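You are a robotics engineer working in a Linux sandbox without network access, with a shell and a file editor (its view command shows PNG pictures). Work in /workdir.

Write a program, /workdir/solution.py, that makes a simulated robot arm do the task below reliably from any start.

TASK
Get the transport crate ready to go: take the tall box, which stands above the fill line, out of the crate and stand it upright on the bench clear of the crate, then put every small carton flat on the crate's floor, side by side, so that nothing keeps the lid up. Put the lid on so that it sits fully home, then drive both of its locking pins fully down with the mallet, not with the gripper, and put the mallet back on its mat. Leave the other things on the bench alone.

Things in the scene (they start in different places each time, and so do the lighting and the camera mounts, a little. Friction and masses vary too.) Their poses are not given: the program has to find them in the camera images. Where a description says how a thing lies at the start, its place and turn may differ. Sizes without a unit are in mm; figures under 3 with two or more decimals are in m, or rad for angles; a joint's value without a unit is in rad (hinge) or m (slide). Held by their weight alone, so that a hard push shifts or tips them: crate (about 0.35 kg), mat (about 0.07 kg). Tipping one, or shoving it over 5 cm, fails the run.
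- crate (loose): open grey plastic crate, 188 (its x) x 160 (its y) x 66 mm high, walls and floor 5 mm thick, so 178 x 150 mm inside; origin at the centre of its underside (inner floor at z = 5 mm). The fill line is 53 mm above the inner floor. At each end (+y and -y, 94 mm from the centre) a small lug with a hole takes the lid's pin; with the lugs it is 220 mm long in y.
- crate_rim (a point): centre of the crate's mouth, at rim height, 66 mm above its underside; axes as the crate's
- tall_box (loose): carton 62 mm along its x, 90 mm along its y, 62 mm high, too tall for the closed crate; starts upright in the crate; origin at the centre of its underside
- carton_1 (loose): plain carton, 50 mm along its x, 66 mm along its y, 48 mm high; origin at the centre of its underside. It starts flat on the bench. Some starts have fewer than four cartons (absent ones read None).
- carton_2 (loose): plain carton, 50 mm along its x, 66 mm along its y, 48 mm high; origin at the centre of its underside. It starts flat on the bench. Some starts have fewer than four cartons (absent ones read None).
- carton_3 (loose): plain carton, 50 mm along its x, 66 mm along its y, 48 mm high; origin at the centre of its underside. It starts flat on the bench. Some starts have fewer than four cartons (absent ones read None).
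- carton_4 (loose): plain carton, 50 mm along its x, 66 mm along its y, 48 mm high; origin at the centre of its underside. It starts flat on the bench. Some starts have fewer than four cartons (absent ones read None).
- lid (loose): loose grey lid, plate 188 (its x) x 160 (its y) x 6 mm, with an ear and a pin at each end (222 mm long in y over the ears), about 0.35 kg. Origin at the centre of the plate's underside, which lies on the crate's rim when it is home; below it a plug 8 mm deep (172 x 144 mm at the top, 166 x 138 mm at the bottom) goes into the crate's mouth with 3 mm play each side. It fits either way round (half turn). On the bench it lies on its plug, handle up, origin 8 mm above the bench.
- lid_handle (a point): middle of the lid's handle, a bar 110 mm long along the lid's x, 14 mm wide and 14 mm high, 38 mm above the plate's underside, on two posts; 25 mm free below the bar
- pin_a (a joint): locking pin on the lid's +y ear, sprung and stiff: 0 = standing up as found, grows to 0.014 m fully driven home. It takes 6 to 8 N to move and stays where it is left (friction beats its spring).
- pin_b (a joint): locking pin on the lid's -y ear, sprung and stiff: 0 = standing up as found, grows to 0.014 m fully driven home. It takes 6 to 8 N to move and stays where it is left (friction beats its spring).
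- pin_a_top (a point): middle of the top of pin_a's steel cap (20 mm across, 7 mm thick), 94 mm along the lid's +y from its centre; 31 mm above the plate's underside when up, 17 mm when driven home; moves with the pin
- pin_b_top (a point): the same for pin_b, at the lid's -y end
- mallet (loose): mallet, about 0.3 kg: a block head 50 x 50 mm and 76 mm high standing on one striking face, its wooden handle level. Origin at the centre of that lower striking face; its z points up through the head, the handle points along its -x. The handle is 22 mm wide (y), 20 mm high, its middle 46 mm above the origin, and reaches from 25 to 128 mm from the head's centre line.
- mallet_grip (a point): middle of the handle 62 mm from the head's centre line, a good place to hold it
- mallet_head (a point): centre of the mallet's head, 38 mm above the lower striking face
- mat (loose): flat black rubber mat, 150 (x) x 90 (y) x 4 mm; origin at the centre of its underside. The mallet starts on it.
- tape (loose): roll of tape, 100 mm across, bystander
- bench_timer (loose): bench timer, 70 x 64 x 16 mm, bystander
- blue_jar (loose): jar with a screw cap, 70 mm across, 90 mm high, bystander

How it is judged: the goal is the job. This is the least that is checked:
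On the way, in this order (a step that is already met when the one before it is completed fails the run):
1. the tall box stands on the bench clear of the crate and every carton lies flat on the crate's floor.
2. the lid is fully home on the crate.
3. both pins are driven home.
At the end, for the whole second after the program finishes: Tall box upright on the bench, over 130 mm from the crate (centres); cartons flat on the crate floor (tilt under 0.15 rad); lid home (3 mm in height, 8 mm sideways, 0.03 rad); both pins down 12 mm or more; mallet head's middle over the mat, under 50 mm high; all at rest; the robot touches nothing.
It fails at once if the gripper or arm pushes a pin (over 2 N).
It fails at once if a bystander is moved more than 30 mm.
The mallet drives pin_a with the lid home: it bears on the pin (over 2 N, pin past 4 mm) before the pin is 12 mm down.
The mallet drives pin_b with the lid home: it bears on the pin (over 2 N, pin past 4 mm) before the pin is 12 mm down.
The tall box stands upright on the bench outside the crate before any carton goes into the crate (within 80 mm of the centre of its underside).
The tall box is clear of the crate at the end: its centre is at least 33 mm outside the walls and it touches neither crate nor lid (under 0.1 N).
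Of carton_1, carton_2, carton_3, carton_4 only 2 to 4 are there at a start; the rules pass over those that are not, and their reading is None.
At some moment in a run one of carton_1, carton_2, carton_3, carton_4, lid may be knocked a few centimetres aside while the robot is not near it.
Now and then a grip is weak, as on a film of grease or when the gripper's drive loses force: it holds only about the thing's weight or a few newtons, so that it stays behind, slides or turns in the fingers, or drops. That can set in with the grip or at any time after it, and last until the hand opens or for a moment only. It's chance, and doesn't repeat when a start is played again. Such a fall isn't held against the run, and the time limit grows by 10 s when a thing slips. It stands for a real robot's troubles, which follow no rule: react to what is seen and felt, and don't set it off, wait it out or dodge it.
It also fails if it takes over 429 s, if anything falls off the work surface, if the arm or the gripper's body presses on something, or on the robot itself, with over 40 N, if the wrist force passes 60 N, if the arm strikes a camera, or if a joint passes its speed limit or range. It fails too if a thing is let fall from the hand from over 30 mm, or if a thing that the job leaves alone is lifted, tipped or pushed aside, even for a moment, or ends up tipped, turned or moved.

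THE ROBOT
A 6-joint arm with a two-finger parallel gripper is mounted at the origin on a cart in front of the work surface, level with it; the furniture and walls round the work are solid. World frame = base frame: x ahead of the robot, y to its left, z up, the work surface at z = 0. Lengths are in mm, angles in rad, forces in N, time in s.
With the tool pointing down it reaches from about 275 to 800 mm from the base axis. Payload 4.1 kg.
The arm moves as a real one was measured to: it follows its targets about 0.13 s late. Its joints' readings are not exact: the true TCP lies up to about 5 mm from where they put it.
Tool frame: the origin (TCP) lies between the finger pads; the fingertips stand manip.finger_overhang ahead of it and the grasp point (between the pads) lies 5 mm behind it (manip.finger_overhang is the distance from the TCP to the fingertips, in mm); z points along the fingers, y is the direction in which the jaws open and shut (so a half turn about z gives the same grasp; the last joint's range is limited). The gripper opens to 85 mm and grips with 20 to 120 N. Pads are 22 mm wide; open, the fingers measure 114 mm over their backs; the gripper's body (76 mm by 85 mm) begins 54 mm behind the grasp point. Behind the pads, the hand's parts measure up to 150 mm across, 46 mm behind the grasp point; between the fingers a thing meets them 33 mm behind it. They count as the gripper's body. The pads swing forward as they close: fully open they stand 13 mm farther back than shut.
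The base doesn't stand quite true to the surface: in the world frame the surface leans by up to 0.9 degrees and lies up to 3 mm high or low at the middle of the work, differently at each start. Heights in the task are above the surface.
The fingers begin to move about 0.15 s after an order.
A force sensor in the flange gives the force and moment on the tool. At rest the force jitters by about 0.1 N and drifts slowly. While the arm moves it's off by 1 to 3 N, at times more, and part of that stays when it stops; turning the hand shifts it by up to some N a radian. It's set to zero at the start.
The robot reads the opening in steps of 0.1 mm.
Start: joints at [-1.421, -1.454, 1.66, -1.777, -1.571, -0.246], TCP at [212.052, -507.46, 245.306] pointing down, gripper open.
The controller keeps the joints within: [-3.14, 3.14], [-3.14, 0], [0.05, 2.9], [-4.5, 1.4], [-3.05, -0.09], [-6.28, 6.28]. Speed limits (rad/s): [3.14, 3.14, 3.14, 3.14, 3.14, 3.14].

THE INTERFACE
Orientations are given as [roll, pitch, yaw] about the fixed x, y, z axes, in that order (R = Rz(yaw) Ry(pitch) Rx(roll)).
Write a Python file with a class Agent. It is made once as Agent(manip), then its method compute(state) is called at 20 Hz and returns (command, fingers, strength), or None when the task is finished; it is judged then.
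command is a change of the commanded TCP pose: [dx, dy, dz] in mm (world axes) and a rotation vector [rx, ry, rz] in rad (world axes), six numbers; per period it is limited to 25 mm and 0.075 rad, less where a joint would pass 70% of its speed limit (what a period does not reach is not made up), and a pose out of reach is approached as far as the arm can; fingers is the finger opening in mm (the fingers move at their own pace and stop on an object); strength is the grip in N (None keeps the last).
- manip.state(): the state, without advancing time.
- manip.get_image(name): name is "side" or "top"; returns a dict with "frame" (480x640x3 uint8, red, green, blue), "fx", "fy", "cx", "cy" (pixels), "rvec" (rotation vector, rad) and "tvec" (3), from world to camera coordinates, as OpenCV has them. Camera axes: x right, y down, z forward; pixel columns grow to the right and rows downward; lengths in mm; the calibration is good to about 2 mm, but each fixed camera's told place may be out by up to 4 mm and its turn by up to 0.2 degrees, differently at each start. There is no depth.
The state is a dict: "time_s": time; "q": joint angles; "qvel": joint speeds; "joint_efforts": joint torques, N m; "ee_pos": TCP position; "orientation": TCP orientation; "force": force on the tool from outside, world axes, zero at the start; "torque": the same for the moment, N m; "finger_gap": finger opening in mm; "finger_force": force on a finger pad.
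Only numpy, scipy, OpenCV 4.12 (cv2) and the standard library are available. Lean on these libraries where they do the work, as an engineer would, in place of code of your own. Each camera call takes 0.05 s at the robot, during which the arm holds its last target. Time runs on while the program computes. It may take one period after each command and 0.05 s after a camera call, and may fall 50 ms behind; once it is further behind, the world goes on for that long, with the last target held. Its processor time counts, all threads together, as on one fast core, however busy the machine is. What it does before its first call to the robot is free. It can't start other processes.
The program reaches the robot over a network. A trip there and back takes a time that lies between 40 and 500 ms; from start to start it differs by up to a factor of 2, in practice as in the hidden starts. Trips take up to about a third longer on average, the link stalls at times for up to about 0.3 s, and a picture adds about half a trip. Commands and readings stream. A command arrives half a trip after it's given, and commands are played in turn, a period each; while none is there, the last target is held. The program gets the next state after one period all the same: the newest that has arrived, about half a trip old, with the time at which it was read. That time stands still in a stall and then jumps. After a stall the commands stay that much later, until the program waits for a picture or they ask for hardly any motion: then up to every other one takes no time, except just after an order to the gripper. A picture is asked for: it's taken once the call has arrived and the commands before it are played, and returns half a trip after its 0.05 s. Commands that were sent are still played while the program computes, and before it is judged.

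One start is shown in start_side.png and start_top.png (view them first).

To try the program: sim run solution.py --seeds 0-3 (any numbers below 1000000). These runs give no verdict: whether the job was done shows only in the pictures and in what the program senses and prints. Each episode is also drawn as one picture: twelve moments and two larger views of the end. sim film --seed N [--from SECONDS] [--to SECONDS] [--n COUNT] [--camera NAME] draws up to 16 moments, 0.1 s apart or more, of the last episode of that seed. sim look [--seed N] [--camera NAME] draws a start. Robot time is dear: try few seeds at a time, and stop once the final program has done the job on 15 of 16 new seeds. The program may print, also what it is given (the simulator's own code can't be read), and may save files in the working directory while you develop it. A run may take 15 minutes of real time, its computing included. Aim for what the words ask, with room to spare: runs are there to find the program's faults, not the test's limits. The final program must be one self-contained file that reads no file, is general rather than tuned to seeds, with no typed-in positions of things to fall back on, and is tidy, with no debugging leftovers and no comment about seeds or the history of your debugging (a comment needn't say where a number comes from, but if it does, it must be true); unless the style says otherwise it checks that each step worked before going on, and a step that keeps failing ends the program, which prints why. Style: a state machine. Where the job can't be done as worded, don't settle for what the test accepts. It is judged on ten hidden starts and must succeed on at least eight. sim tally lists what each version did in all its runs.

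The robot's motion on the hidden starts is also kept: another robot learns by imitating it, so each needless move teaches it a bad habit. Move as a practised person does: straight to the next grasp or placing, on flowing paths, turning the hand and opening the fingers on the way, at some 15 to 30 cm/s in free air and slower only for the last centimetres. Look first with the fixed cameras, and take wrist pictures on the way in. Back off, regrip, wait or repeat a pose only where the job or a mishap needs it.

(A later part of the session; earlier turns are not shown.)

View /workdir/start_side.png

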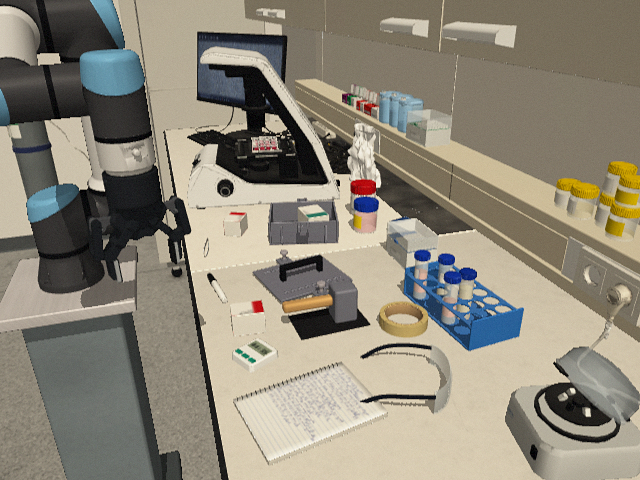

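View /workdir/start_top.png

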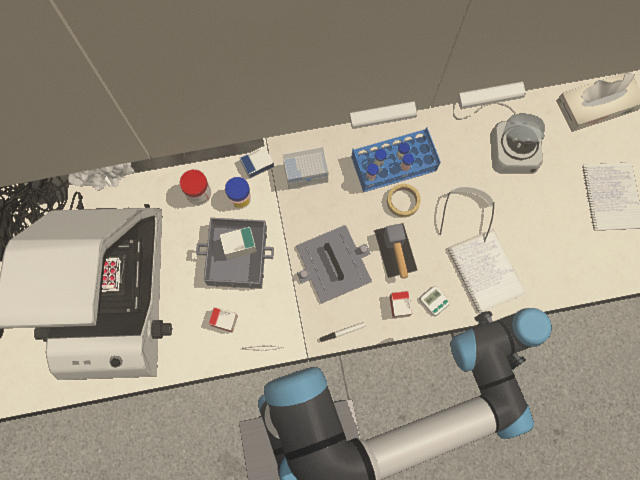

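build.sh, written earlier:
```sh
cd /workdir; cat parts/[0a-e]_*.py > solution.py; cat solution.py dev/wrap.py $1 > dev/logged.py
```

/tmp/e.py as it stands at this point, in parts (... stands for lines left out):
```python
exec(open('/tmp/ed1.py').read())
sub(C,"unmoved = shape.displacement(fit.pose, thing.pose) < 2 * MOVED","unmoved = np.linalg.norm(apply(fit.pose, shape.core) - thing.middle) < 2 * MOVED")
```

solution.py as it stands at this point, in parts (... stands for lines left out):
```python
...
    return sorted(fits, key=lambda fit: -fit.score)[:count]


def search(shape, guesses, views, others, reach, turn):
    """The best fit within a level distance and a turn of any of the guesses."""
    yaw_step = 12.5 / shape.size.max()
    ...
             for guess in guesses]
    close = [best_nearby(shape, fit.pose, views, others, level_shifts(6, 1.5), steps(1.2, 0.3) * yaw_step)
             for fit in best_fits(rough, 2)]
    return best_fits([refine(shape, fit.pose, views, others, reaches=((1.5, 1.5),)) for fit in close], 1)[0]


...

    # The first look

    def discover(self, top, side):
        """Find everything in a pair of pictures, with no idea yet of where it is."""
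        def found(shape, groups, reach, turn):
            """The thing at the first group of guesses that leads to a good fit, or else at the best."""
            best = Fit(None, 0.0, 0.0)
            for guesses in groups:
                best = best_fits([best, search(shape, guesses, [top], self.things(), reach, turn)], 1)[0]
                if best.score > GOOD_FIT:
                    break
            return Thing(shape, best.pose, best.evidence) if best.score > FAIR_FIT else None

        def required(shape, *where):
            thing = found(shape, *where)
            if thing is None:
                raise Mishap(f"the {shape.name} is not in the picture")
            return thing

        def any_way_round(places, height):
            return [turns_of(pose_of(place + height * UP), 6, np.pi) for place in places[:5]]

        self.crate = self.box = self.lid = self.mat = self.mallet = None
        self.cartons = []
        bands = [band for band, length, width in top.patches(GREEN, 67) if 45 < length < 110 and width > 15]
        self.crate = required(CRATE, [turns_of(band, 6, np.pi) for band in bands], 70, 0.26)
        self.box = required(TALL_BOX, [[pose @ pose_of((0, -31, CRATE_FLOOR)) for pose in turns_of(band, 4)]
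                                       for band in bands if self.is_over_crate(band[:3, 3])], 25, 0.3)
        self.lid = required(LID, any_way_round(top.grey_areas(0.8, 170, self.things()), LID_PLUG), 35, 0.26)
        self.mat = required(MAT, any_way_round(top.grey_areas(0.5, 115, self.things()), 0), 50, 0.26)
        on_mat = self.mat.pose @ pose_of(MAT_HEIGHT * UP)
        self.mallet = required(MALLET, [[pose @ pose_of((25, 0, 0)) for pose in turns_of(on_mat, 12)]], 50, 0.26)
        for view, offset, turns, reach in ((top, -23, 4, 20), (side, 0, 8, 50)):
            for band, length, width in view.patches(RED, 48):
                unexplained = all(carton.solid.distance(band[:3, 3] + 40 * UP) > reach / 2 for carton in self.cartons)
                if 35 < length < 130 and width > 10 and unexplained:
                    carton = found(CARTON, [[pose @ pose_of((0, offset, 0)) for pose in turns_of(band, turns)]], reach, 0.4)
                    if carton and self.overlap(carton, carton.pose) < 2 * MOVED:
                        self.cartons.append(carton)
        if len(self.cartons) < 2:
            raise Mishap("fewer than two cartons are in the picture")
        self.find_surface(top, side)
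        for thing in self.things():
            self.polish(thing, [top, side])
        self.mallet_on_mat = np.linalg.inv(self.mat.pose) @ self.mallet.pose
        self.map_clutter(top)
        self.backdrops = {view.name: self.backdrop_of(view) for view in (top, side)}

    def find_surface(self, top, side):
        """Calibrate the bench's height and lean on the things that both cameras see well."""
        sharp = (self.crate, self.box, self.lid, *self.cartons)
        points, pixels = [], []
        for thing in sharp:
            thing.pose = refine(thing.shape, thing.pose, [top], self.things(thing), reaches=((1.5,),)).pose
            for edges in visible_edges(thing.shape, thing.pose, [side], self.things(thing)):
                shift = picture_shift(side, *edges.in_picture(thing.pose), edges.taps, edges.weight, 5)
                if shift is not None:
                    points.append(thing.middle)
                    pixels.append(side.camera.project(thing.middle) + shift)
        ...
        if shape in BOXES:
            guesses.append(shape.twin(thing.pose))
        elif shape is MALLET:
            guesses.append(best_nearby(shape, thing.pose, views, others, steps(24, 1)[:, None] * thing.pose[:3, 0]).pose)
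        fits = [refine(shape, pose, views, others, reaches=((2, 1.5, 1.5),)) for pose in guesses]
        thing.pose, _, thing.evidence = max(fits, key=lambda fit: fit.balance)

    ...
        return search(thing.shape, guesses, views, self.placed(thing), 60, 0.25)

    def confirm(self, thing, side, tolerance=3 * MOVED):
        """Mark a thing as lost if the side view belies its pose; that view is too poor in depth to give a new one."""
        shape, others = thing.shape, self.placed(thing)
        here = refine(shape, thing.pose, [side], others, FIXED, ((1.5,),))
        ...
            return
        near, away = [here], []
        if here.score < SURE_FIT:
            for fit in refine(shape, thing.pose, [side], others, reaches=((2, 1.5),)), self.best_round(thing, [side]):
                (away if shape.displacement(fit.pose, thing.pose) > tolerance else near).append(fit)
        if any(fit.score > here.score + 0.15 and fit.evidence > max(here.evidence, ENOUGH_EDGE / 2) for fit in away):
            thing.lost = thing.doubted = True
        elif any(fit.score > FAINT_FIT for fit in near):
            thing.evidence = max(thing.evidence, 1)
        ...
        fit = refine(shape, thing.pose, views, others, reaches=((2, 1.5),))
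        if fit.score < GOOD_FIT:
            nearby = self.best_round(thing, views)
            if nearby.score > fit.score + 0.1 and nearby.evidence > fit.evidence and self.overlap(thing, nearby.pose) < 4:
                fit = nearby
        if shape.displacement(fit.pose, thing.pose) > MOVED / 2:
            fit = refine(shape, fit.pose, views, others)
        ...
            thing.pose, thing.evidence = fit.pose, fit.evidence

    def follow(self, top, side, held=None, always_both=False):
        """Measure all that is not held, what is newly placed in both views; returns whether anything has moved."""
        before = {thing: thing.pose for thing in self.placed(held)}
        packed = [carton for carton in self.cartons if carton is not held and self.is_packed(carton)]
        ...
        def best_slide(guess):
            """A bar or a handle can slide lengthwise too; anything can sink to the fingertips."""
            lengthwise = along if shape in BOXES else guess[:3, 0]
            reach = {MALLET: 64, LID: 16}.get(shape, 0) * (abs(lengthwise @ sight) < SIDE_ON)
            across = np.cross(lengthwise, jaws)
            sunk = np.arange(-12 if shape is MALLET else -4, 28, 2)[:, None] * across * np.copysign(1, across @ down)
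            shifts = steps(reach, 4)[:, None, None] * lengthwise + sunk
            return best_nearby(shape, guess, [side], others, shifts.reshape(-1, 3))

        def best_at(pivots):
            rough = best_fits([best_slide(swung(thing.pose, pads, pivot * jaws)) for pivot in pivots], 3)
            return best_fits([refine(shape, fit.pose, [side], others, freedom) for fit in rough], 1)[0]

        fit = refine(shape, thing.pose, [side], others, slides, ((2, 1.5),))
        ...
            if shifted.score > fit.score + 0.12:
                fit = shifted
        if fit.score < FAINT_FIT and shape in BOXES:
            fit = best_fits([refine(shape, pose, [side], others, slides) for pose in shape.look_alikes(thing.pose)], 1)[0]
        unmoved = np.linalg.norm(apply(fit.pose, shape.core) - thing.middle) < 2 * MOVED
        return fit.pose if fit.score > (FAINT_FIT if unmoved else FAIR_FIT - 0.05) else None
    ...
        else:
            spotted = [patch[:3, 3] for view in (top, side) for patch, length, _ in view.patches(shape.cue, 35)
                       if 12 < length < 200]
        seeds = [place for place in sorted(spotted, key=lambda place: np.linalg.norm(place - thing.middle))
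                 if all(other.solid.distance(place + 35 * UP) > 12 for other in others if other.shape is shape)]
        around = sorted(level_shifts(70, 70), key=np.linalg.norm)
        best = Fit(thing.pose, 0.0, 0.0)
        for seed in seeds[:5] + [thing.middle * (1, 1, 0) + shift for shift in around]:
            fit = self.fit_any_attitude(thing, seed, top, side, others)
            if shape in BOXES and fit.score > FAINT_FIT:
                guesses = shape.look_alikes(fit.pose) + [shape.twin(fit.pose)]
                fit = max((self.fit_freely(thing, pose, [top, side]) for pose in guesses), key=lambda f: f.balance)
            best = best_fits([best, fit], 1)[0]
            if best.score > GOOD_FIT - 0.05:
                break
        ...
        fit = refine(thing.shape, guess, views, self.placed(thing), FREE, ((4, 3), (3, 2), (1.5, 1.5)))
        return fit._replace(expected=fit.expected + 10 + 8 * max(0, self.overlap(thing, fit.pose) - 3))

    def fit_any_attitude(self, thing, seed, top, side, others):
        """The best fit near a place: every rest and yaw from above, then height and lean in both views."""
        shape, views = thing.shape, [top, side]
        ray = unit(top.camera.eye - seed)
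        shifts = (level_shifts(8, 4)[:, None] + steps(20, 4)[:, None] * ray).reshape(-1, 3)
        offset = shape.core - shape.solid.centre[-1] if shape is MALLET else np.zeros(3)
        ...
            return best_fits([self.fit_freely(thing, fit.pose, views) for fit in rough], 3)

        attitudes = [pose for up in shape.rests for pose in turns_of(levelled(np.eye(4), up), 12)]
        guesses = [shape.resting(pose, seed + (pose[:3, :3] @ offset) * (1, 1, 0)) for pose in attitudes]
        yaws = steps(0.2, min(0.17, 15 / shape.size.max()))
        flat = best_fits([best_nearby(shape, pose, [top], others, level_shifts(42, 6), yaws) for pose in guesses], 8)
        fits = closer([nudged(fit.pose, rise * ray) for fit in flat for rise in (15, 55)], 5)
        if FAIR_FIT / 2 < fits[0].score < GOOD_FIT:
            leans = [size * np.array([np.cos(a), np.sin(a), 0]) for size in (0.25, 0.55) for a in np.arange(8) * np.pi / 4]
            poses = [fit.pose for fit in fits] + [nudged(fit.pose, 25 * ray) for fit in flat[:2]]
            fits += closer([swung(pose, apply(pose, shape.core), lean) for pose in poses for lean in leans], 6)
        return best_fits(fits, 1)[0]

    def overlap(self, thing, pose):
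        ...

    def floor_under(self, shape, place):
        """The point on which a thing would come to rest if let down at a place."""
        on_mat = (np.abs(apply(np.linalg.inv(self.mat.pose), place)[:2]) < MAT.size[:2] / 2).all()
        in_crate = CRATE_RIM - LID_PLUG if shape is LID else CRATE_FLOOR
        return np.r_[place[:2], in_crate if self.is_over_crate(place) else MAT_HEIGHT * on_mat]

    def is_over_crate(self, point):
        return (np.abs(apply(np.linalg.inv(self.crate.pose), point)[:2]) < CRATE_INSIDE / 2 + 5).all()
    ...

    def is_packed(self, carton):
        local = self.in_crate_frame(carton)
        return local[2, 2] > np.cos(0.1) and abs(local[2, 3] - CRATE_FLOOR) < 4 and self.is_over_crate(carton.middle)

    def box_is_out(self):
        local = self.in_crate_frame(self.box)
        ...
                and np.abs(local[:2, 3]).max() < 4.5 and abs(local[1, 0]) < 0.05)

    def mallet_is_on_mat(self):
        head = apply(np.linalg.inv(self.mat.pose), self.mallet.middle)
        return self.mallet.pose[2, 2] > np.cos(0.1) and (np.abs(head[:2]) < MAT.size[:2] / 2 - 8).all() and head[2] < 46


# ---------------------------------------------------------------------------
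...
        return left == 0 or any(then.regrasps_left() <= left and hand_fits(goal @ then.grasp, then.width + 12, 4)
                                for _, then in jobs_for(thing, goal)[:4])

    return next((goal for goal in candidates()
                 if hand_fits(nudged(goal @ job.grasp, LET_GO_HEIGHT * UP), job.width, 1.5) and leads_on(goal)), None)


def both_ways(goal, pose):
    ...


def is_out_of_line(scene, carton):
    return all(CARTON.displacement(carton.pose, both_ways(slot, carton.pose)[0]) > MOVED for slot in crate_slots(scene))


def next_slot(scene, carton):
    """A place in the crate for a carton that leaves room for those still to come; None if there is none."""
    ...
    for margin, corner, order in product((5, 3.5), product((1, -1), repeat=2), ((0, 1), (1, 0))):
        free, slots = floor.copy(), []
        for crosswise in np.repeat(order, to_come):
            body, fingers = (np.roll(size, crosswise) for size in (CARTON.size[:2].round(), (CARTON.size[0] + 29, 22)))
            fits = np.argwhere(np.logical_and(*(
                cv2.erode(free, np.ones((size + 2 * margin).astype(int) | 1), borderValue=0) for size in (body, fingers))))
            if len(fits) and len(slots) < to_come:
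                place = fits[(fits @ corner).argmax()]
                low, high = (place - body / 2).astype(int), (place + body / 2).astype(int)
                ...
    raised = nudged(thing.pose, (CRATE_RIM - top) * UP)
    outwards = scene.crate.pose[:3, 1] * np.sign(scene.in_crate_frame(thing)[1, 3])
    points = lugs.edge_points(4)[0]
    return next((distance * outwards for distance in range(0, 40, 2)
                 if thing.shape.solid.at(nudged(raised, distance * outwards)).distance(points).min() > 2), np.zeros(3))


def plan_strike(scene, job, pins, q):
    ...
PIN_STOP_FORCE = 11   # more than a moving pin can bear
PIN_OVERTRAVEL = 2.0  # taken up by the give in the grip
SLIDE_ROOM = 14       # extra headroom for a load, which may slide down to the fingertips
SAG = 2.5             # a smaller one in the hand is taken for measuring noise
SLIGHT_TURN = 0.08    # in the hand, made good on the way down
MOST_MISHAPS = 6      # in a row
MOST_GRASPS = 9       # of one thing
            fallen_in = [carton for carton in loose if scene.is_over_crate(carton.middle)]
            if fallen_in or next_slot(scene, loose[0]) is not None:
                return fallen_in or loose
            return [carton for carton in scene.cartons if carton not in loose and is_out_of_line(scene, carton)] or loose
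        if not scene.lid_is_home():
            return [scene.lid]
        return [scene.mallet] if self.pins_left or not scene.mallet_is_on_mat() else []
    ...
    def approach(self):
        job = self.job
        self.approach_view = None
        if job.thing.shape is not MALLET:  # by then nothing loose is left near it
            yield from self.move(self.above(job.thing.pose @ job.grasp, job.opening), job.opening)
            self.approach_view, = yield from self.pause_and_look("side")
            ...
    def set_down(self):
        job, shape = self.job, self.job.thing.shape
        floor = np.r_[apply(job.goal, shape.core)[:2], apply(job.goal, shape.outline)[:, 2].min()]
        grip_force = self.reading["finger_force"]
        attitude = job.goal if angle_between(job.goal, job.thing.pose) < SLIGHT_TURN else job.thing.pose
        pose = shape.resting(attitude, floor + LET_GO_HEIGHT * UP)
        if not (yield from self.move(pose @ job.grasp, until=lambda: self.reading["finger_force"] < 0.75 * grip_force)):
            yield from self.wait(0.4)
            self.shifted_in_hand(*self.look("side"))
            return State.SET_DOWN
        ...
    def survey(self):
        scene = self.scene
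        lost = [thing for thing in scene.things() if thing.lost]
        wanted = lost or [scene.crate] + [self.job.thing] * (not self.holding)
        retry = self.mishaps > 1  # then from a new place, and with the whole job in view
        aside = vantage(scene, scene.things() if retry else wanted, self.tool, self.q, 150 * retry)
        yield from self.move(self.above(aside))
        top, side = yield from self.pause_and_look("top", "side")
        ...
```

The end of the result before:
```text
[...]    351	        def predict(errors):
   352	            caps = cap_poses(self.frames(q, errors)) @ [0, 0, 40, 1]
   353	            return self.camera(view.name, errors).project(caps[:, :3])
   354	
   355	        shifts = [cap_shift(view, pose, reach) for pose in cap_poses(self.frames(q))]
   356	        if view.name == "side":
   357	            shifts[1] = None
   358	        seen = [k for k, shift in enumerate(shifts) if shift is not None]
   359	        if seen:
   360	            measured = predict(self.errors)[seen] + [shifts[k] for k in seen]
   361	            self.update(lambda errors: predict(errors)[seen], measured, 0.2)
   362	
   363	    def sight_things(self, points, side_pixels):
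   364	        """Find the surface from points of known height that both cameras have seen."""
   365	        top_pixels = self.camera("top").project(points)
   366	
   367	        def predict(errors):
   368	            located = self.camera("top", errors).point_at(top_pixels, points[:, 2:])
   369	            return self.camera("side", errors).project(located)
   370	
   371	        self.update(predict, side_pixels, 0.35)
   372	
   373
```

```bash
cd /workdir && cp solution.py /tmp/before_tidy.py && cat > /tmp/e_tidy.py <<'EOF'
exec(open('/tmp/ed1.py').read())
sub(B,'''def search(shape, guesses''','''def best_fit(fits):
    return max(fits, key=lambda fit: fit.score)


def search(shape, guesses''')
sub(B,"return best_fits([refine(shape, fit.pose, views, others, reaches=((1.5, 1.5),)) for fit in close], 1)[0]",
 "return best_fit(refine(shape, fit.pose, views, others, reaches=((1.5, 1.5),)) for fit in close)")
between(C,"    def discover(self, top, side):","    def find_surface(",'''    def discover(self, top, side):
        """Find everything in a pair of pictures, with no idea yet of where it is."""
        def required(shape, groups, reach, turn=0.26):
            thing = self.find_new(shape, groups, top, reach, turn)
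            if thing is None:
                raise Mishap(f"the {shape.name} is not in the picture")
            return thing

        def on_grey_areas(brightest, size, height):
            places = top.grey_areas(brightest, size, self.things())
            return [turns_of(pose_of(place + height * UP), 6, np.pi) for place in places[:5]]

        self.crate = self.box = self.lid = self.mat = self.mallet = None
        self.cartons = []
        bands = [band for band, length, width in top.patches(GREEN, 67) if 45 < length < 110 and width > 15]
        self.crate = required(CRATE, [turns_of(band, 6, np.pi) for band in bands], 70)
        behind_bands = [[pose @ pose_of((0, -31, CRATE_FLOOR)) for pose in turns_of(band, 4)]
                        for band in bands if self.is_over_crate(band[:3, 3])]
        self.box = required(TALL_BOX, behind_bands, 25, 0.3)
        self.lid = required(LID, on_grey_areas(0.8, 170, LID_PLUG), 35)
        self.mat = required(MAT, on_grey_areas(0.5, 115, 0), 50)
        on_mat = self.mat.pose @ pose_of(MAT_HEIGHT * UP)
        self.mallet = required(MALLET, [[pose @ pose_of((25, 0, 0)) for pose in turns_of(on_mat, 12)]], 50)
        self.find_cartons(top, side)
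        self.find_surface(top, side)
        for thing in self.things():
            self.polish(thing, [top, side])
        self.mallet_on_mat = np.linalg.inv(self.mat.pose) @ self.mallet.pose
        self.map_clutter(top)
        self.backdrops = {view.name: self.backdrop_of(view) for view in (top, side)}

    def find_new(self, shape, groups, top, reach, turn):
        """The thing at the first group of guesses that leads to a good fit, or else at the best."""
        best = Fit(None, 0.0, 0.0)
        for guesses in groups:
            best = best_fit([best, search(shape, guesses, [top], self.things(), reach, turn)])
            if best.score > GOOD_FIT:
                break
        return Thing(shape, best.pose, best.evidence) if best.score > FAIR_FIT else None

    def find_cartons(self, top, side):
        """Try a carton at each patch of red ink that no carton explains yet."""
        for view, offset, turns, reach in ((top, -23, 4, 20), (side, 0, 8, 50)):
            for patch, length, width in view.patches(RED, 48):
                place = patch[:3, 3] + 40 * UP
                explained = any(carton.solid.distance(place) <= reach / 2 for carton in self.cartons)
                if 35 < length < 130 and width > 10 and not explained:
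                    guesses = [pose @ pose_of((0, offset, 0)) for pose in turns_of(patch, turns)]
                    carton = self.find_new(CARTON, [guesses], top, reach, 0.4)
                    if carton and self.overlap(carton, carton.pose) < 2 * MOVED:
                        self.cartons.append(carton)
        if len(self.cartons) < 2:
            raise Mishap("fewer than two cartons are in the picture")

''')
sub(C,"""            guesses.append(best_nearby(shape, thing.pose, views, others, steps(24, 1)[:, None] * thing.pose[:3, 0]).pose)
""","""            lengthwise = steps(24, 1)[:, None] * thing.pose[:3, 0]
            guesses.append(best_nearby(shape, thing.pose, views, others, lengthwise).pose)
""")
sub(C,'''"""Mark a thing as lost if the side view belies its pose; that view is too poor in depth to give a new one."""''',
 '''"""Mark a thing as lost if the side view, too poor in depth to give a new pose, belies the old one."""''')
sub(C,"""            for fit in refine(shape, thing.pose, [side], others, reaches=((2, 1.5),)), self.best_round(thing, [side]):
                (away if shape.displacement(fit.pose, thing.pose) > tolerance else near).append(fit)
        if any(fit.score > here.score + 0.15 and fit.evidence > max(here.evidence, ENOUGH_EDGE / 2) for fit in away):
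""","""            close_by = refine(shape, thing.pose, [side], others, reaches=((2, 1.5),))
            for fit in (close_by, self.best_round(thing, [side])):
                (away if shape.displacement(fit.pose, thing.pose) > tolerance else near).append(fit)
        enough = max(here.evidence, ENOUGH_EDGE / 2)
        if any(fit.score > here.score + 0.15 and fit.evidence > enough for fit in away):
""")
sub(C,"""            if nearby.score > fit.score + 0.1 and nearby.evidence > fit.evidence and self.overlap(thing, nearby.pose) < 4:
""","""            better = nearby.score > fit.score + 0.1 and nearby.evidence > fit.evidence
            if better and self.overlap(thing, nearby.pose) < MOVED:
""")
sub(C,'''"""Measure all that is not held, what is newly placed in both views; returns whether anything has moved."""''',
 '''"""Measure all that is not held, newly placed things in both views; returns whether any has moved."""''')
sub(C,"""            reach = {MALLET: 64, LID: 16}.get(shape, 0) * (abs(lengthwise @ sight) < SIDE_ON)
            across = np.cross(lengthwise, jaws)
            sunk = np.arange(-12 if shape is MALLET else -4, 28, 2)[:, None] * across * np.copysign(1, across @ down)
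""","""            reach = {MALLET: 64, LID: 16}.get(shape, 0) if abs(lengthwise @ sight) < SIDE_ON else 0
            across = np.cross(lengthwise, jaws)
            across *= np.copysign(1, across @ down)
            sunk = np.arange(-12 if shape is MALLET else -4, 28, 2)[:, None] * across
""")
sub(C,"return best_fits([refine(shape, fit.pose, [side], others, freedom) for fit in rough], 1)[0]","return best_fit(refine(shape, fit.pose, [side], others, freedom) for fit in rough)")
sub(C,"fit = best_fits([refine(shape, pose, [side], others, slides) for pose in shape.look_alikes(thing.pose)], 1)[0]",
 "fit = best_fit(refine(shape, pose, [side], others, slides) for pose in shape.look_alikes(thing.pose))")
sub(C,"best = best_fits([best, fit], 1)[0]","best = best_fit([best, fit])")
between(C,"        seeds = [place for place in sorted(spotted","            if shape in BOXES and fit.score > FAINT_FIT","""        places = [place for place in sorted(spotted, key=lambda place: np.linalg.norm(place - thing.middle))
                  if all(other.solid.distance(place + 35 * UP) > 12 for other in others if other.shape is shape)]
        around = sorted(level_shifts(70, 70), key=np.linalg.norm)
        best = Fit(thing.pose, 0.0, 0.0)
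        for place in places[:5] + [thing.middle * (1, 1, 0) + shift for shift in around]:
            fit = self.fit_any_attitude(thing, place, top, side, others)
""")
sub(C,"def fit_any_attitude(self, thing, seed, top, side, others):","def fit_any_attitude(self, thing, place, top, side, others):")
sub(C,"ray = unit(top.camera.eye - seed)","ray = unit(top.camera.eye - place)")
sub(C,"shape.resting(pose, seed + (pose","shape.resting(pose, place + (pose")
sub(C,"""        flat = best_fits([best_nearby(shape, pose, [top], others, level_shifts(42, 6), yaws) for pose in guesses], 8)
""","""        wide = level_shifts(42, 6)
        flat = best_fits([best_nearby(shape, pose, [top], others, wide, yaws) for pose in guesses], 8)
""")
sub(C,"""            leans = [size * np.array([np.cos(a), np.sin(a), 0]) for size in (0.25, 0.55) for a in np.arange(8) * np.pi / 4]
""","""            leans = [size * pose[:3, 0] for size in (0.25, 0.55) for pose in turns_of(np.eye(4), 8)]
""")
sub(C,"return best_fits(fits, 1)[0]","return best_fit(fits)")
sub(C,"""        on_mat = (np.abs(apply(np.linalg.inv(self.mat.pose), place)[:2]) < MAT.size[:2] / 2).all()
        in_crate = CRATE_RIM - LID_PLUG if shape is LID else CRATE_FLOOR
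        return np.r_[place[:2], in_crate if self.is_over_crate(place) else MAT_HEIGHT * on_mat]
""","""        if self.is_over_crate(place):
            return np.r_[place[:2], CRATE_RIM - LID_PLUG if shape is LID else CRATE_FLOOR]
        return np.r_[place[:2], MAT_HEIGHT if self.is_over_mat(place) else 0]

    def is_over_mat(self, point, inset=0):
        return (np.abs(apply(np.linalg.inv(self.mat.pose), point)[:2]) < MAT.size[:2] / 2 - inset).all()
""")
sub(C,"""        return local[2, 2] > np.cos(0.1) and abs(local[2, 3] - CRATE_FLOOR) < 4 and self.is_over_crate(carton.middle)
""","""        flat_on_floor = local[2, 2] > np.cos(0.1) and abs(local[2, 3] - CRATE_FLOOR) < 4
        return flat_on_floor and self.is_over_crate(carton.middle)
""")
sub(C,"""        head = apply(np.linalg.inv(self.mat.pose), self.mallet.middle)
        return self.mallet.pose[2, 2] > np.cos(0.1) and (np.abs(head[:2]) < MAT.size[:2] / 2 - 8).all() and head[2] < 46
""","""        head = self.mallet.middle
        return self.mallet.pose[2, 2] > np.cos(0.1) and self.is_over_mat(head, inset=8) and head[2] < 46
""")
sub(D,"""    return next((goal for goal in candidates()
                 if hand_fits(nudged(goal @ job.grasp, LET_GO_HEIGHT * UP), job.width, 1.5) and leads_on(goal)), None)
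""","""    for goal in candidates():
        if hand_fits(nudged(goal @ job.grasp, LET_GO_HEIGHT * UP), job.width, 1.5) and leads_on(goal):
            return goal
    return None
""")
sub(D,"""    return all(CARTON.displacement(carton.pose, both_ways(slot, carton.pose)[0]) > MOVED for slot in crate_slots(scene))
""","""    return all(CARTON.displacement(carton.pose, both_ways(slot, carton.pose)[0]) > MOVED
               for slot in crate_slots(scene))
""")
sub(D,"""            body, fingers = (np.roll(size, crosswise) for size in (CARTON.size[:2].round(), (CARTON.size[0] + 29, 22)))
            fits = np.argwhere(np.logical_and(*(
                cv2.erode(free, np.ones((size + 2 * margin).astype(int) | 1), borderValue=0) for size in (body, fingers))))
""","""            body = np.roll(CARTON.size[:2].round(), crosswise)
            fingers = np.roll((CARTON.size[0] + 29, 22), crosswise)
            kernels = [np.ones((size + 2 * margin).astype(int) | 1) for size in (body, fingers)]
            fits = np.argwhere(np.logical_and(*(cv2.erode(free, kernel, borderValue=0) for kernel in kernels)))
""")
sub(D,"""    return next((distance * outwards for distance in range(0, 40, 2)
                 if thing.shape.solid.at(nudged(raised, distance * outwards)).distance(points).min() > 2), np.zeros(3))
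""","""    for distance in range(0, 40, 2):
        if thing.shape.solid.at(nudged(raised, distance * outwards)).distance(points).min() > 2:
            return distance * outwards
    return np.zeros(3)
""")
sub(E,"SAG = 2.5             # a smaller one in the hand is taken for measuring noise","SAG = 2.5             # a thing that seems to sink less in the hand has not moved")
sub(E,"SLIGHT_TURN = 0.08    # in the hand, made good on the way down","SLIGHT_TURN = 0.08    # a smaller turn in the hand is made good on the way down")
sub(E,"""            return [carton for carton in scene.cartons if carton not in loose and is_out_of_line(scene, carton)] or loose
""","""            packed = [carton for carton in scene.cartons if carton not in loose]
            return [carton for carton in packed if is_out_of_line(scene, carton)] or loose
""")
sub(E,"# by then nothing loose is left near it","# the mallet's place was seen at the last grasp, and its neighbours are packed")
sub(E,"""        if not (yield from self.move(pose @ job.grasp, until=lambda: self.reading["finger_force"] < 0.75 * grip_force)):
""","""        arrived = yield from self.move(pose @ job.grasp, until=lambda: self.reading["finger_force"] < firm)
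        if not arrived:
""")
sub(E,"""        grip_force = self.reading["finger_force"]
""","""        firm = 0.75 * self.reading["finger_force"]
""")
sub(E,"""        wanted = lost or [scene.crate] + [self.job.thing] * (not self.holding)
""","""        wanted = lost or ([scene.crate] if self.holding else [scene.crate, self.job.thing])
""")
sub(E,"self.tool, self.q, 150 * retry)","self.tool, self.q, 150 if retry else 0)")
sub(E,"""        if job.thing.shape is not MALLET:  # the mallet's place was seen at the last grasp, and its neighbours are packed
""","""        if job.thing.shape is not MALLET:  # it lies still on its mat, with nothing loose left near it
""")
EOF
python3 /tmp/e_tidy.py && sh build.sh && python3 -m pyflakes solution.py; awk 'length>116{print FILENAME": "FNR": "length}' parts/*.py; grep -n -i "seed\|debug\|TODO" solution.py
cd dev; export OMP_NUM_THREADS=1 OPENBLAS_NUM_THREADS=1; python3 t_disc.py 0 50 2>&1 | tail -55
```

```bash
cd /workdir && sim tally | tail -40
```

```text
0 1.8s  cra 0.85 tal 0.92(0.57) lid 0.83 mat 0.94 mal 0.89 car 0.90(0.88) car 0.90(0.88) car 0.90(0.88) | 2.0 2.0 2.0 2.0 2.0 2.0 goal [504. -16.]
1 1.7s  cra 0.84 tal 0.93(0.58) lid 0.87 mat 0.96 mal 1.03 car 0.87(0.91) car 0.93(0.89) | 2.0 2.0 2.0 2.0 2.0 goal [ 664. -184.]
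2 1.6s  cra 0.91 tal 0.95(0.58) lid 0.85 mat 0.96 mal 1.00 car 0.94(0.87) car 0.94(0.85) | 2.0 2.0 2.0 2.0 2.0 goal [680. -80.]
3 1.9s  cra 0.83 tal 0.93(0.59) lid 0.84 mat 0.95 mal 0.99 car 0.94(0.88) car 0.93(0.86) car 0.90(0.85) car 0.91(0.87) | 2.0 1.8 2.0 2.0 2.0 2.0 2.0 goal [392.  40.]
4 1.8s  cra 0.93 tal 0.96(0.46) lid 0.75 mat 0.94 mal 0.94 car 0.92(0.72) car 0.90(0.69) car 0.94(0.71) | 2.0 2.0 2.0 2.0 2.0 2.0 goal [704. -72.]
5 2.2s  cra 0.91 tal 0.96(0.55) lid 0.90 mat 0.88 mal 0.94 car 0.90(0.89) car 0.91(0.88) car 0.91(0.89) car 0.92(0.90) | 2.0 2.0 2.0 2.0 2.0 2.0 2.0 goal [664. -64.]
6 1.9s  cra 0.87 tal 0.88(0.56) lid 0.92 mat 0.94 mal 0.98 car 0.82(0.89) car 0.92(0.90) car 0.89(0.89) car 0.89(0.90) | 2.0 2.0 2.0 2.0 2.0 2.0 2.0 goal [400.  -8.]
7 1.7s  cra 0.90 tal 0.95(0.55) lid 0.85 mat 0.94 mal 0.93 car 0.92(0.89) car 0.93(0.89) | 1.8 2.0 2.0 2.0 2.0 goal [656. -16.]
8 2.1s  cra 0.83 tal 0.95(0.54) lid 0.74 mat 0.96 mal 0.95 car 0.91(0.89) car 0.90(0.91) car 0.91(0.92) car 0.93(0.89) | 2.0 2.0 2.0 2.0 2.0 2.0 2.0 goal [688.   8.]
9 1.4s  cra 0.94 tal 0.95(0.56) lid 0.85 mat 0.96 mal 0.97 car 0.90(0.89) car 0.95(0.91) | 2.0 2.0 2.0 2.0 2.0 goal [ 408. -168.]
10 2.0s  cra 0.88 tal 0.92(0.44) lid 0.82 mat 0.92 mal 0.99 car 0.89(0.66) car 0.90(0.68) car 0.92(0.66) car 0.86(0.71) | 2.0 2.0 2.0 2.0 2.0 2.0 2.0 goal [640. -16.]
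11 1.8s  cra 0.88 tal 0.92(0.58) lid 0.80 mat 0.94 mal 0.97 car 0.89(0.87) car 0.88(0.87) | 2.0 2.0 2.0 2.0 2.0 goal [ 384. -120.]
12 2.0s  cra 0.87 tal 0.94(0.59) lid 0.90 mat 0.91 mal 0.99 car 0.94(0.88) car 0.91(0.85) car 0.96(0.88) | 2.0 2.0 2.0 2.0 2.0 2.0 goal [ 408. -192.]
13 2.0s  cra 0.85 tal 0.95(0.57) lid 0.93 mat 0.96 mal 0.98 car 0.86(0.88) car 0.92(0.86) car 0.91(0.87) car 0.94(0.88) | 2.0 2.0 2.0 2.0 2.0 2.0 2.0 goal [344. 240.]
14 1.7s  cra 0.76 tal 0.94(0.45) lid 0.90 mat 0.96 mal 1.02 car 0.90(0.66) car 0.95(0.69) | 2.0 1.7 2.0 2.0 2.0 goal [400. -56.]
15 2.1s  cra 0.88 tal 0.91(0.44) lid 0.81 mat 0.85 mal 0.82 car 0.93(0.69) car 0.96(0.70) | 1.3 2.0 2.0 2.0 2.0 goal [680.   8.]
16 2.0s  cra 0.90 tal 0.93(0.57) lid 0.84 mat 0.94 mal 0.93 car 0.96(0.91) car 0.94(0.89) car 0.94(0.89) | 2.0 2.0 2.0 2.0 2.0 2.0 goal [ 408. -256.]
17 1.8s  cra 0.90 tal 0.88(0.41) lid 0.83 mat 0.89 mal 0.92 car 0.88(0.69) car 0.81(0.69) car 0.86(0.69) | 2.0 2.0 1.7 2.0 2.0 2.0 goal [440. 200.]
18 2.0s  cra 0.87 tal 0.95(0.57) lid 0.89 mat 0.96 mal 1.01 car 0.95(0.87) car 0.91(0.86) car 0.92(0.86) car 0.95(0.84) | 2.0 2.0 2.0 2.0 2.0 2.0 2.0 goal [696. -56.]
19 1.9s  cra 0.85 tal 0.93(0.49) lid 0.87 mat 0.96 mal 0.99 car 0.95(0.66) car 0.95(0.73) car 0.96(0.84) | 2.0 2.0 2.0 2.0 2.0 2.0 goal [688. -48.]
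20 1.9s  cra 0.94 tal 0.95(0.58) lid 0.88 mat 0.92 mal 0.93 car 0.88(0.89) car 0.91(0.88) car 0.94(0.89) car 0.95(0.87) | 2.0 2.0 2.0 2.0 2.0 2.0 2.0 goal [696. -48.]
21 1.7s  cra 0.93 tal 0.92(0.56) lid 0.95 mat 0.94 mal 0.98 car 0.94(0.87) car 0.95(0.88) | 2.0 2.0 2.0 2.0 2.0 goal [ 624. -336.]
22 2.0s  cra 0.74 tal 0.95(0.47) lid 0.76 mat 0.96 mal 0.89 car 0.84(0.70) car 0.91(0.68) car 0.84(0.69) | 2.0 2.0 2.0 2.0 2.0 2.0 goal [392. 208.]
23 1.9s  cra 0.82 tal 0.89(0.39) lid 0.72 mat 0.88 mal 0.75 car 0.94(0.66) car 0.79(0.67) | 2.0 2.0 2.0 2.0 2.0 goal [376. 208.]
24 2.7s  cra 0.82 tal 0.84(0.59) lid 0.78 mat 0.94 mal 0.98 car 0.90(0.86) car 0.87(0.89) | 2.0 2.0 2.0 2.0 2.0 goal [704. -64.]
25 2.0s  cra 0.82 tal 0.95(0.58) lid 0.88 mat 0.89 mal 0.81 car 0.89(0.88) car 0.93(0.87) | 2.0 2.0 2.0 2.0 2.0 goal [440. 184.]
26 2.0s  cra 0.85 tal 0.93(0.58) lid 0.84 mat 0.94 mal 0.97 car 0.93(0.85) car 0.91(0.84) | 2.0 2.0 2.0 2.0 2.0 goal [440. -64.]
27 1.7s  cra 0.90 tal 0.94(0.58) lid 0.86 mat 0.95 mal 1.00 car 0.92(0.90) car 0.93(0.87) | 2.0 2.0 2.0 2.0 2.0 goal [416.  -8.]
28 2.4s  cra 0.83 tal 0.92(0.58) lid 0.76 mat 0.97 mal 0.98 car 0.89(0.89) car 0.92(0.86) | 2.0 2.0 2.0 2.0 2.0 goal [696. -32.]
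29 1.9s  cra 0.86 tal 0.94(0.60) lid 0.83 mat 0.96 mal 0.94 car 0.87(0.89) car 0.92(0.87) car 0.90(0.86) car 0.91(0.87) | 2.0 2.0 2.0 2.0 2.0 2.0 2.0 goal [440.  56.]
30 1.5s  cra 0.91 tal 0.94(0.57) lid 0.90 mat 0.93 mal 0.96 car 0.96(0.89) car 0.96(0.86) | 2.0 2.0 2.0 2.0 2.0 goal [464. -16.]
31 1.9s  cra 0.84 tal 0.92(0.58) lid 0.79 mat 0.95 mal 1.00 car 0.86(0.86) car 0.88(0.90) | 2.0 1.7 2.0 2.0 2.0 goal [416. 208.]
32 1.6s  cra 0.91 tal 0.95(0.57) lid 0.91 mat 0.96 mal 1.02 car 0.81(0.89) car 0.82(0.87) | 2.0 2.0 2.0 2.0 2.0 goal [632. -32.]
33 1.9s  cra 0.93 tal 0.93(0.46) lid 0.93 mat 0.95 mal 0.91 car 0.87(0.73) car 0.97(0.74) | 2.0 2.0 2.0 2.0 2.0 goal [ 408. -112.]
34 2.2s  cra 0.93 tal 0.93(0.54) lid 0.86 mat 0.93 mal 0.92 car 0.91(0.89) car 0.92(0.87) | 2.0 2.0 2.0 2.0 2.0 goal [680. 184.]
35 2.1s  cra 0.94 tal 0.95(0.57) lid 0.88 mat 0.95 mal 0.95 car 0.94(0.59) car 0.95(0.77) car 0.92(0.84) car 0.92(0.67) | 2.0 2.0 2.0 2.0 2.0 2.0 2.0 goal [400. 184.]
36 1.9s  cra 0.82 tal 0.90(0.59) lid 0.79 mat 0.93 mal 0.97 car 0.84(0.86) car 0.82(0.87) | 2.0 2.0 2.0 2.0 2.0 goal [704. -64.]
37 2.0s  cra 0.86 tal 0.94(0.57) lid 0.90 mat 0.94 mal 0.95 car 0.80(0.89) car 0.94(0.88) car 0.90(0.87) car 0.89(0.90) | 2.0 2.0 2.0 2.0 2.0 2.0 2.0 goal [720. -40.]
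38 1.7s  cra 0.91 tal 0.90(0.46) lid 0.81 mat 0.84 mal 0.83 car 0.96(0.72) car 0.91(0.72) | 2.0 2.0 2.0 2.0 2.0 goal [656.  -8.]
39 2.0s  cra 0.85 tal 0.94(0.59) lid 0.92 mat 0.93 mal 0.95 car 0.94(0.85) car 0.91(0.84) car 0.94(0.87) car 0.95(0.90) | 2.0 2.0 2.0 2.0 2.0 2.0 2.0 goal [648.  -8.]
40 1.8s  cra 0.75 tal 0.94(0.45) lid 0.88 mat 0.96 mal 0.99 car 0.85(0.66) car 0.92(0.66) car 0.86(0.67) | 2.0 2.0 2.0 2.0 2.0 2.0 goal [392. 168.]
41 1.7s  cra 0.84 tal 0.89(0.40) lid 0.89 mat 0.93 mal 0.93 car 0.94(0.70) car 0.86(0.61) | 2.0 2.0 2.0 2.0 2.0 goal [408.  16.]
42 1.8s  cra 0.89 tal 0.95(0.58) lid 0.88 mat 0.87 mal 0.96 car 0.92(0.87) car 0.95(0.92) car 0.96(0.88) | 2.0 2.0 2.0 2.0 2.0 2.0 goal [400.  48.]
43 2.5s  cra 0.78 tal 0.94(0.58) lid 0.74 mat 0.95 mal 1.01 car 0.93(0.86) car 0.88(0.86) car 0.91(0.86) | 2.0 2.0 2.0 2.0 2.0 2.0 goal [400. -80.]
44 2.1s  cra 0.90 tal 0.92(0.59) lid 0.82 mat 0.93 mal 0.98 car 0.96(0.87) car 0.95(0.86) car 0.94(0.87) car 0.93(0.90) | 1.3 2.0 2.0 2.0 2.0 2.0 2.0 goal [640. -96.]
45 2.2s  cra 0.87 tal 0.96(0.42) lid 0.83 mat 0.93 mal 0.85 car 0.96(0.68) car 0.93(0.68) car 0.89(0.68) car 0.94(0.70) | 2.0 2.0 2.0 2.0 2.0 2.0 2.0 goal [400. 208.]
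46 2.0s  cra 0.89 tal 0.92(0.58) lid 0.81 mat 0.85 mal 0.80 car 0.91(0.86) car 0.89(0.87) | 1.0 2.0 2.0 2.0 2.0 goal [440.  -8.]
47 1.9s  cra 0.90 tal 0.93(0.50) lid 0.88 mat 0.95 mal 1.01 car 0.94(0.70) car 0.96(0.70) car 0.94(0.71) | 2.0 2.0 2.0 2.0 2.0 2.0 goal [704. -32.]
48 1.3s  cra 0.88 tal 0.93(0.58) lid 0.88 mat 0.88 mal 0.87 car 0.89(0.85) car 0.92(0.87) | 2.0 2.0 2.0 2.0 2.0 goal [ 680. -176.]
49 1.1s  cra 0.90 tal 0.95(0.58) lid 0.79 mat 0.94 mal 0.91 car 0.87(0.88) car 0.89(0.91) | 2.0 -3.0 2.0 2.0 2.0 goal [ 408. -120.]
```

```text
versions 1-4: 56 runs
version 5, dev/logged.py: 2 runs, on seeds 0-1; peak wrist force 5 N, highest fall 1 mm, largest shift of a thing to be left alone 0 mm
version 6, dev/logged.py: 3 runs, on seeds 2-4; peak wrist force 60 N, highest fall 0 mm, largest shift of a thing to be left alone 0 mm
version 7, dev/logged.py: 2 runs, on seeds 0-1; peak wrist force 18 N, highest fall 1 mm, largest shift of a thing to be left alone 0 mm
version 8, dev/logged.py: 4 runs, on seeds 0-3; peak wrist force 18 N, highest fall 1 mm, largest shift of a thing to be left alone 0 mm
version 9, dev/logged.py: 6 runs, on seeds 2-7; peak wrist force 62 N, highest fall 1 mm, largest shift of a thing to be left alone 0 mm
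version 10, dev/logged.py: 4 runs, on seeds 2-5; peak wrist force 13 N, highest fall 1 mm, largest shift of a thing to be left alone 0 mm
version 11, dev/logged.py: 2 runs, on seeds 8-9; peak wrist force 10 N, highest fall 41 mm, largest shift of a thing to be left alone 0 mm
version 12, dev/logged.py: 4 runs, on seeds 10-13; peak wrist force 62 N, highest fall 122 mm, largest shift of a thing to be left alone 0 mm
version 13, dev/logged.py: 6 runs, on seeds 11,14-18; peak wrist force 13 N, highest fall 1 mm, largest shift of a thing to be left alone 0 mm
version 14, dev/logged.py: 4 runs, on seeds 17,103,108,126; peak wrist force 15 N, highest fall 1 mm, largest shift of a thing to be left alone 0 mm
version 15, dev/logged.py: 2 runs, on seeds 15,21; peak wrist force 6 N, highest fall 887 mm, largest shift of a thing to be left alone 0 mm
version 16, dev/logged.py: 2 runs, on seeds 15,21; peak wrist force 14 N, highest fall 2 mm, largest shift of a thing to be left alone 3 mm
The program as it stands hasn't run.
```

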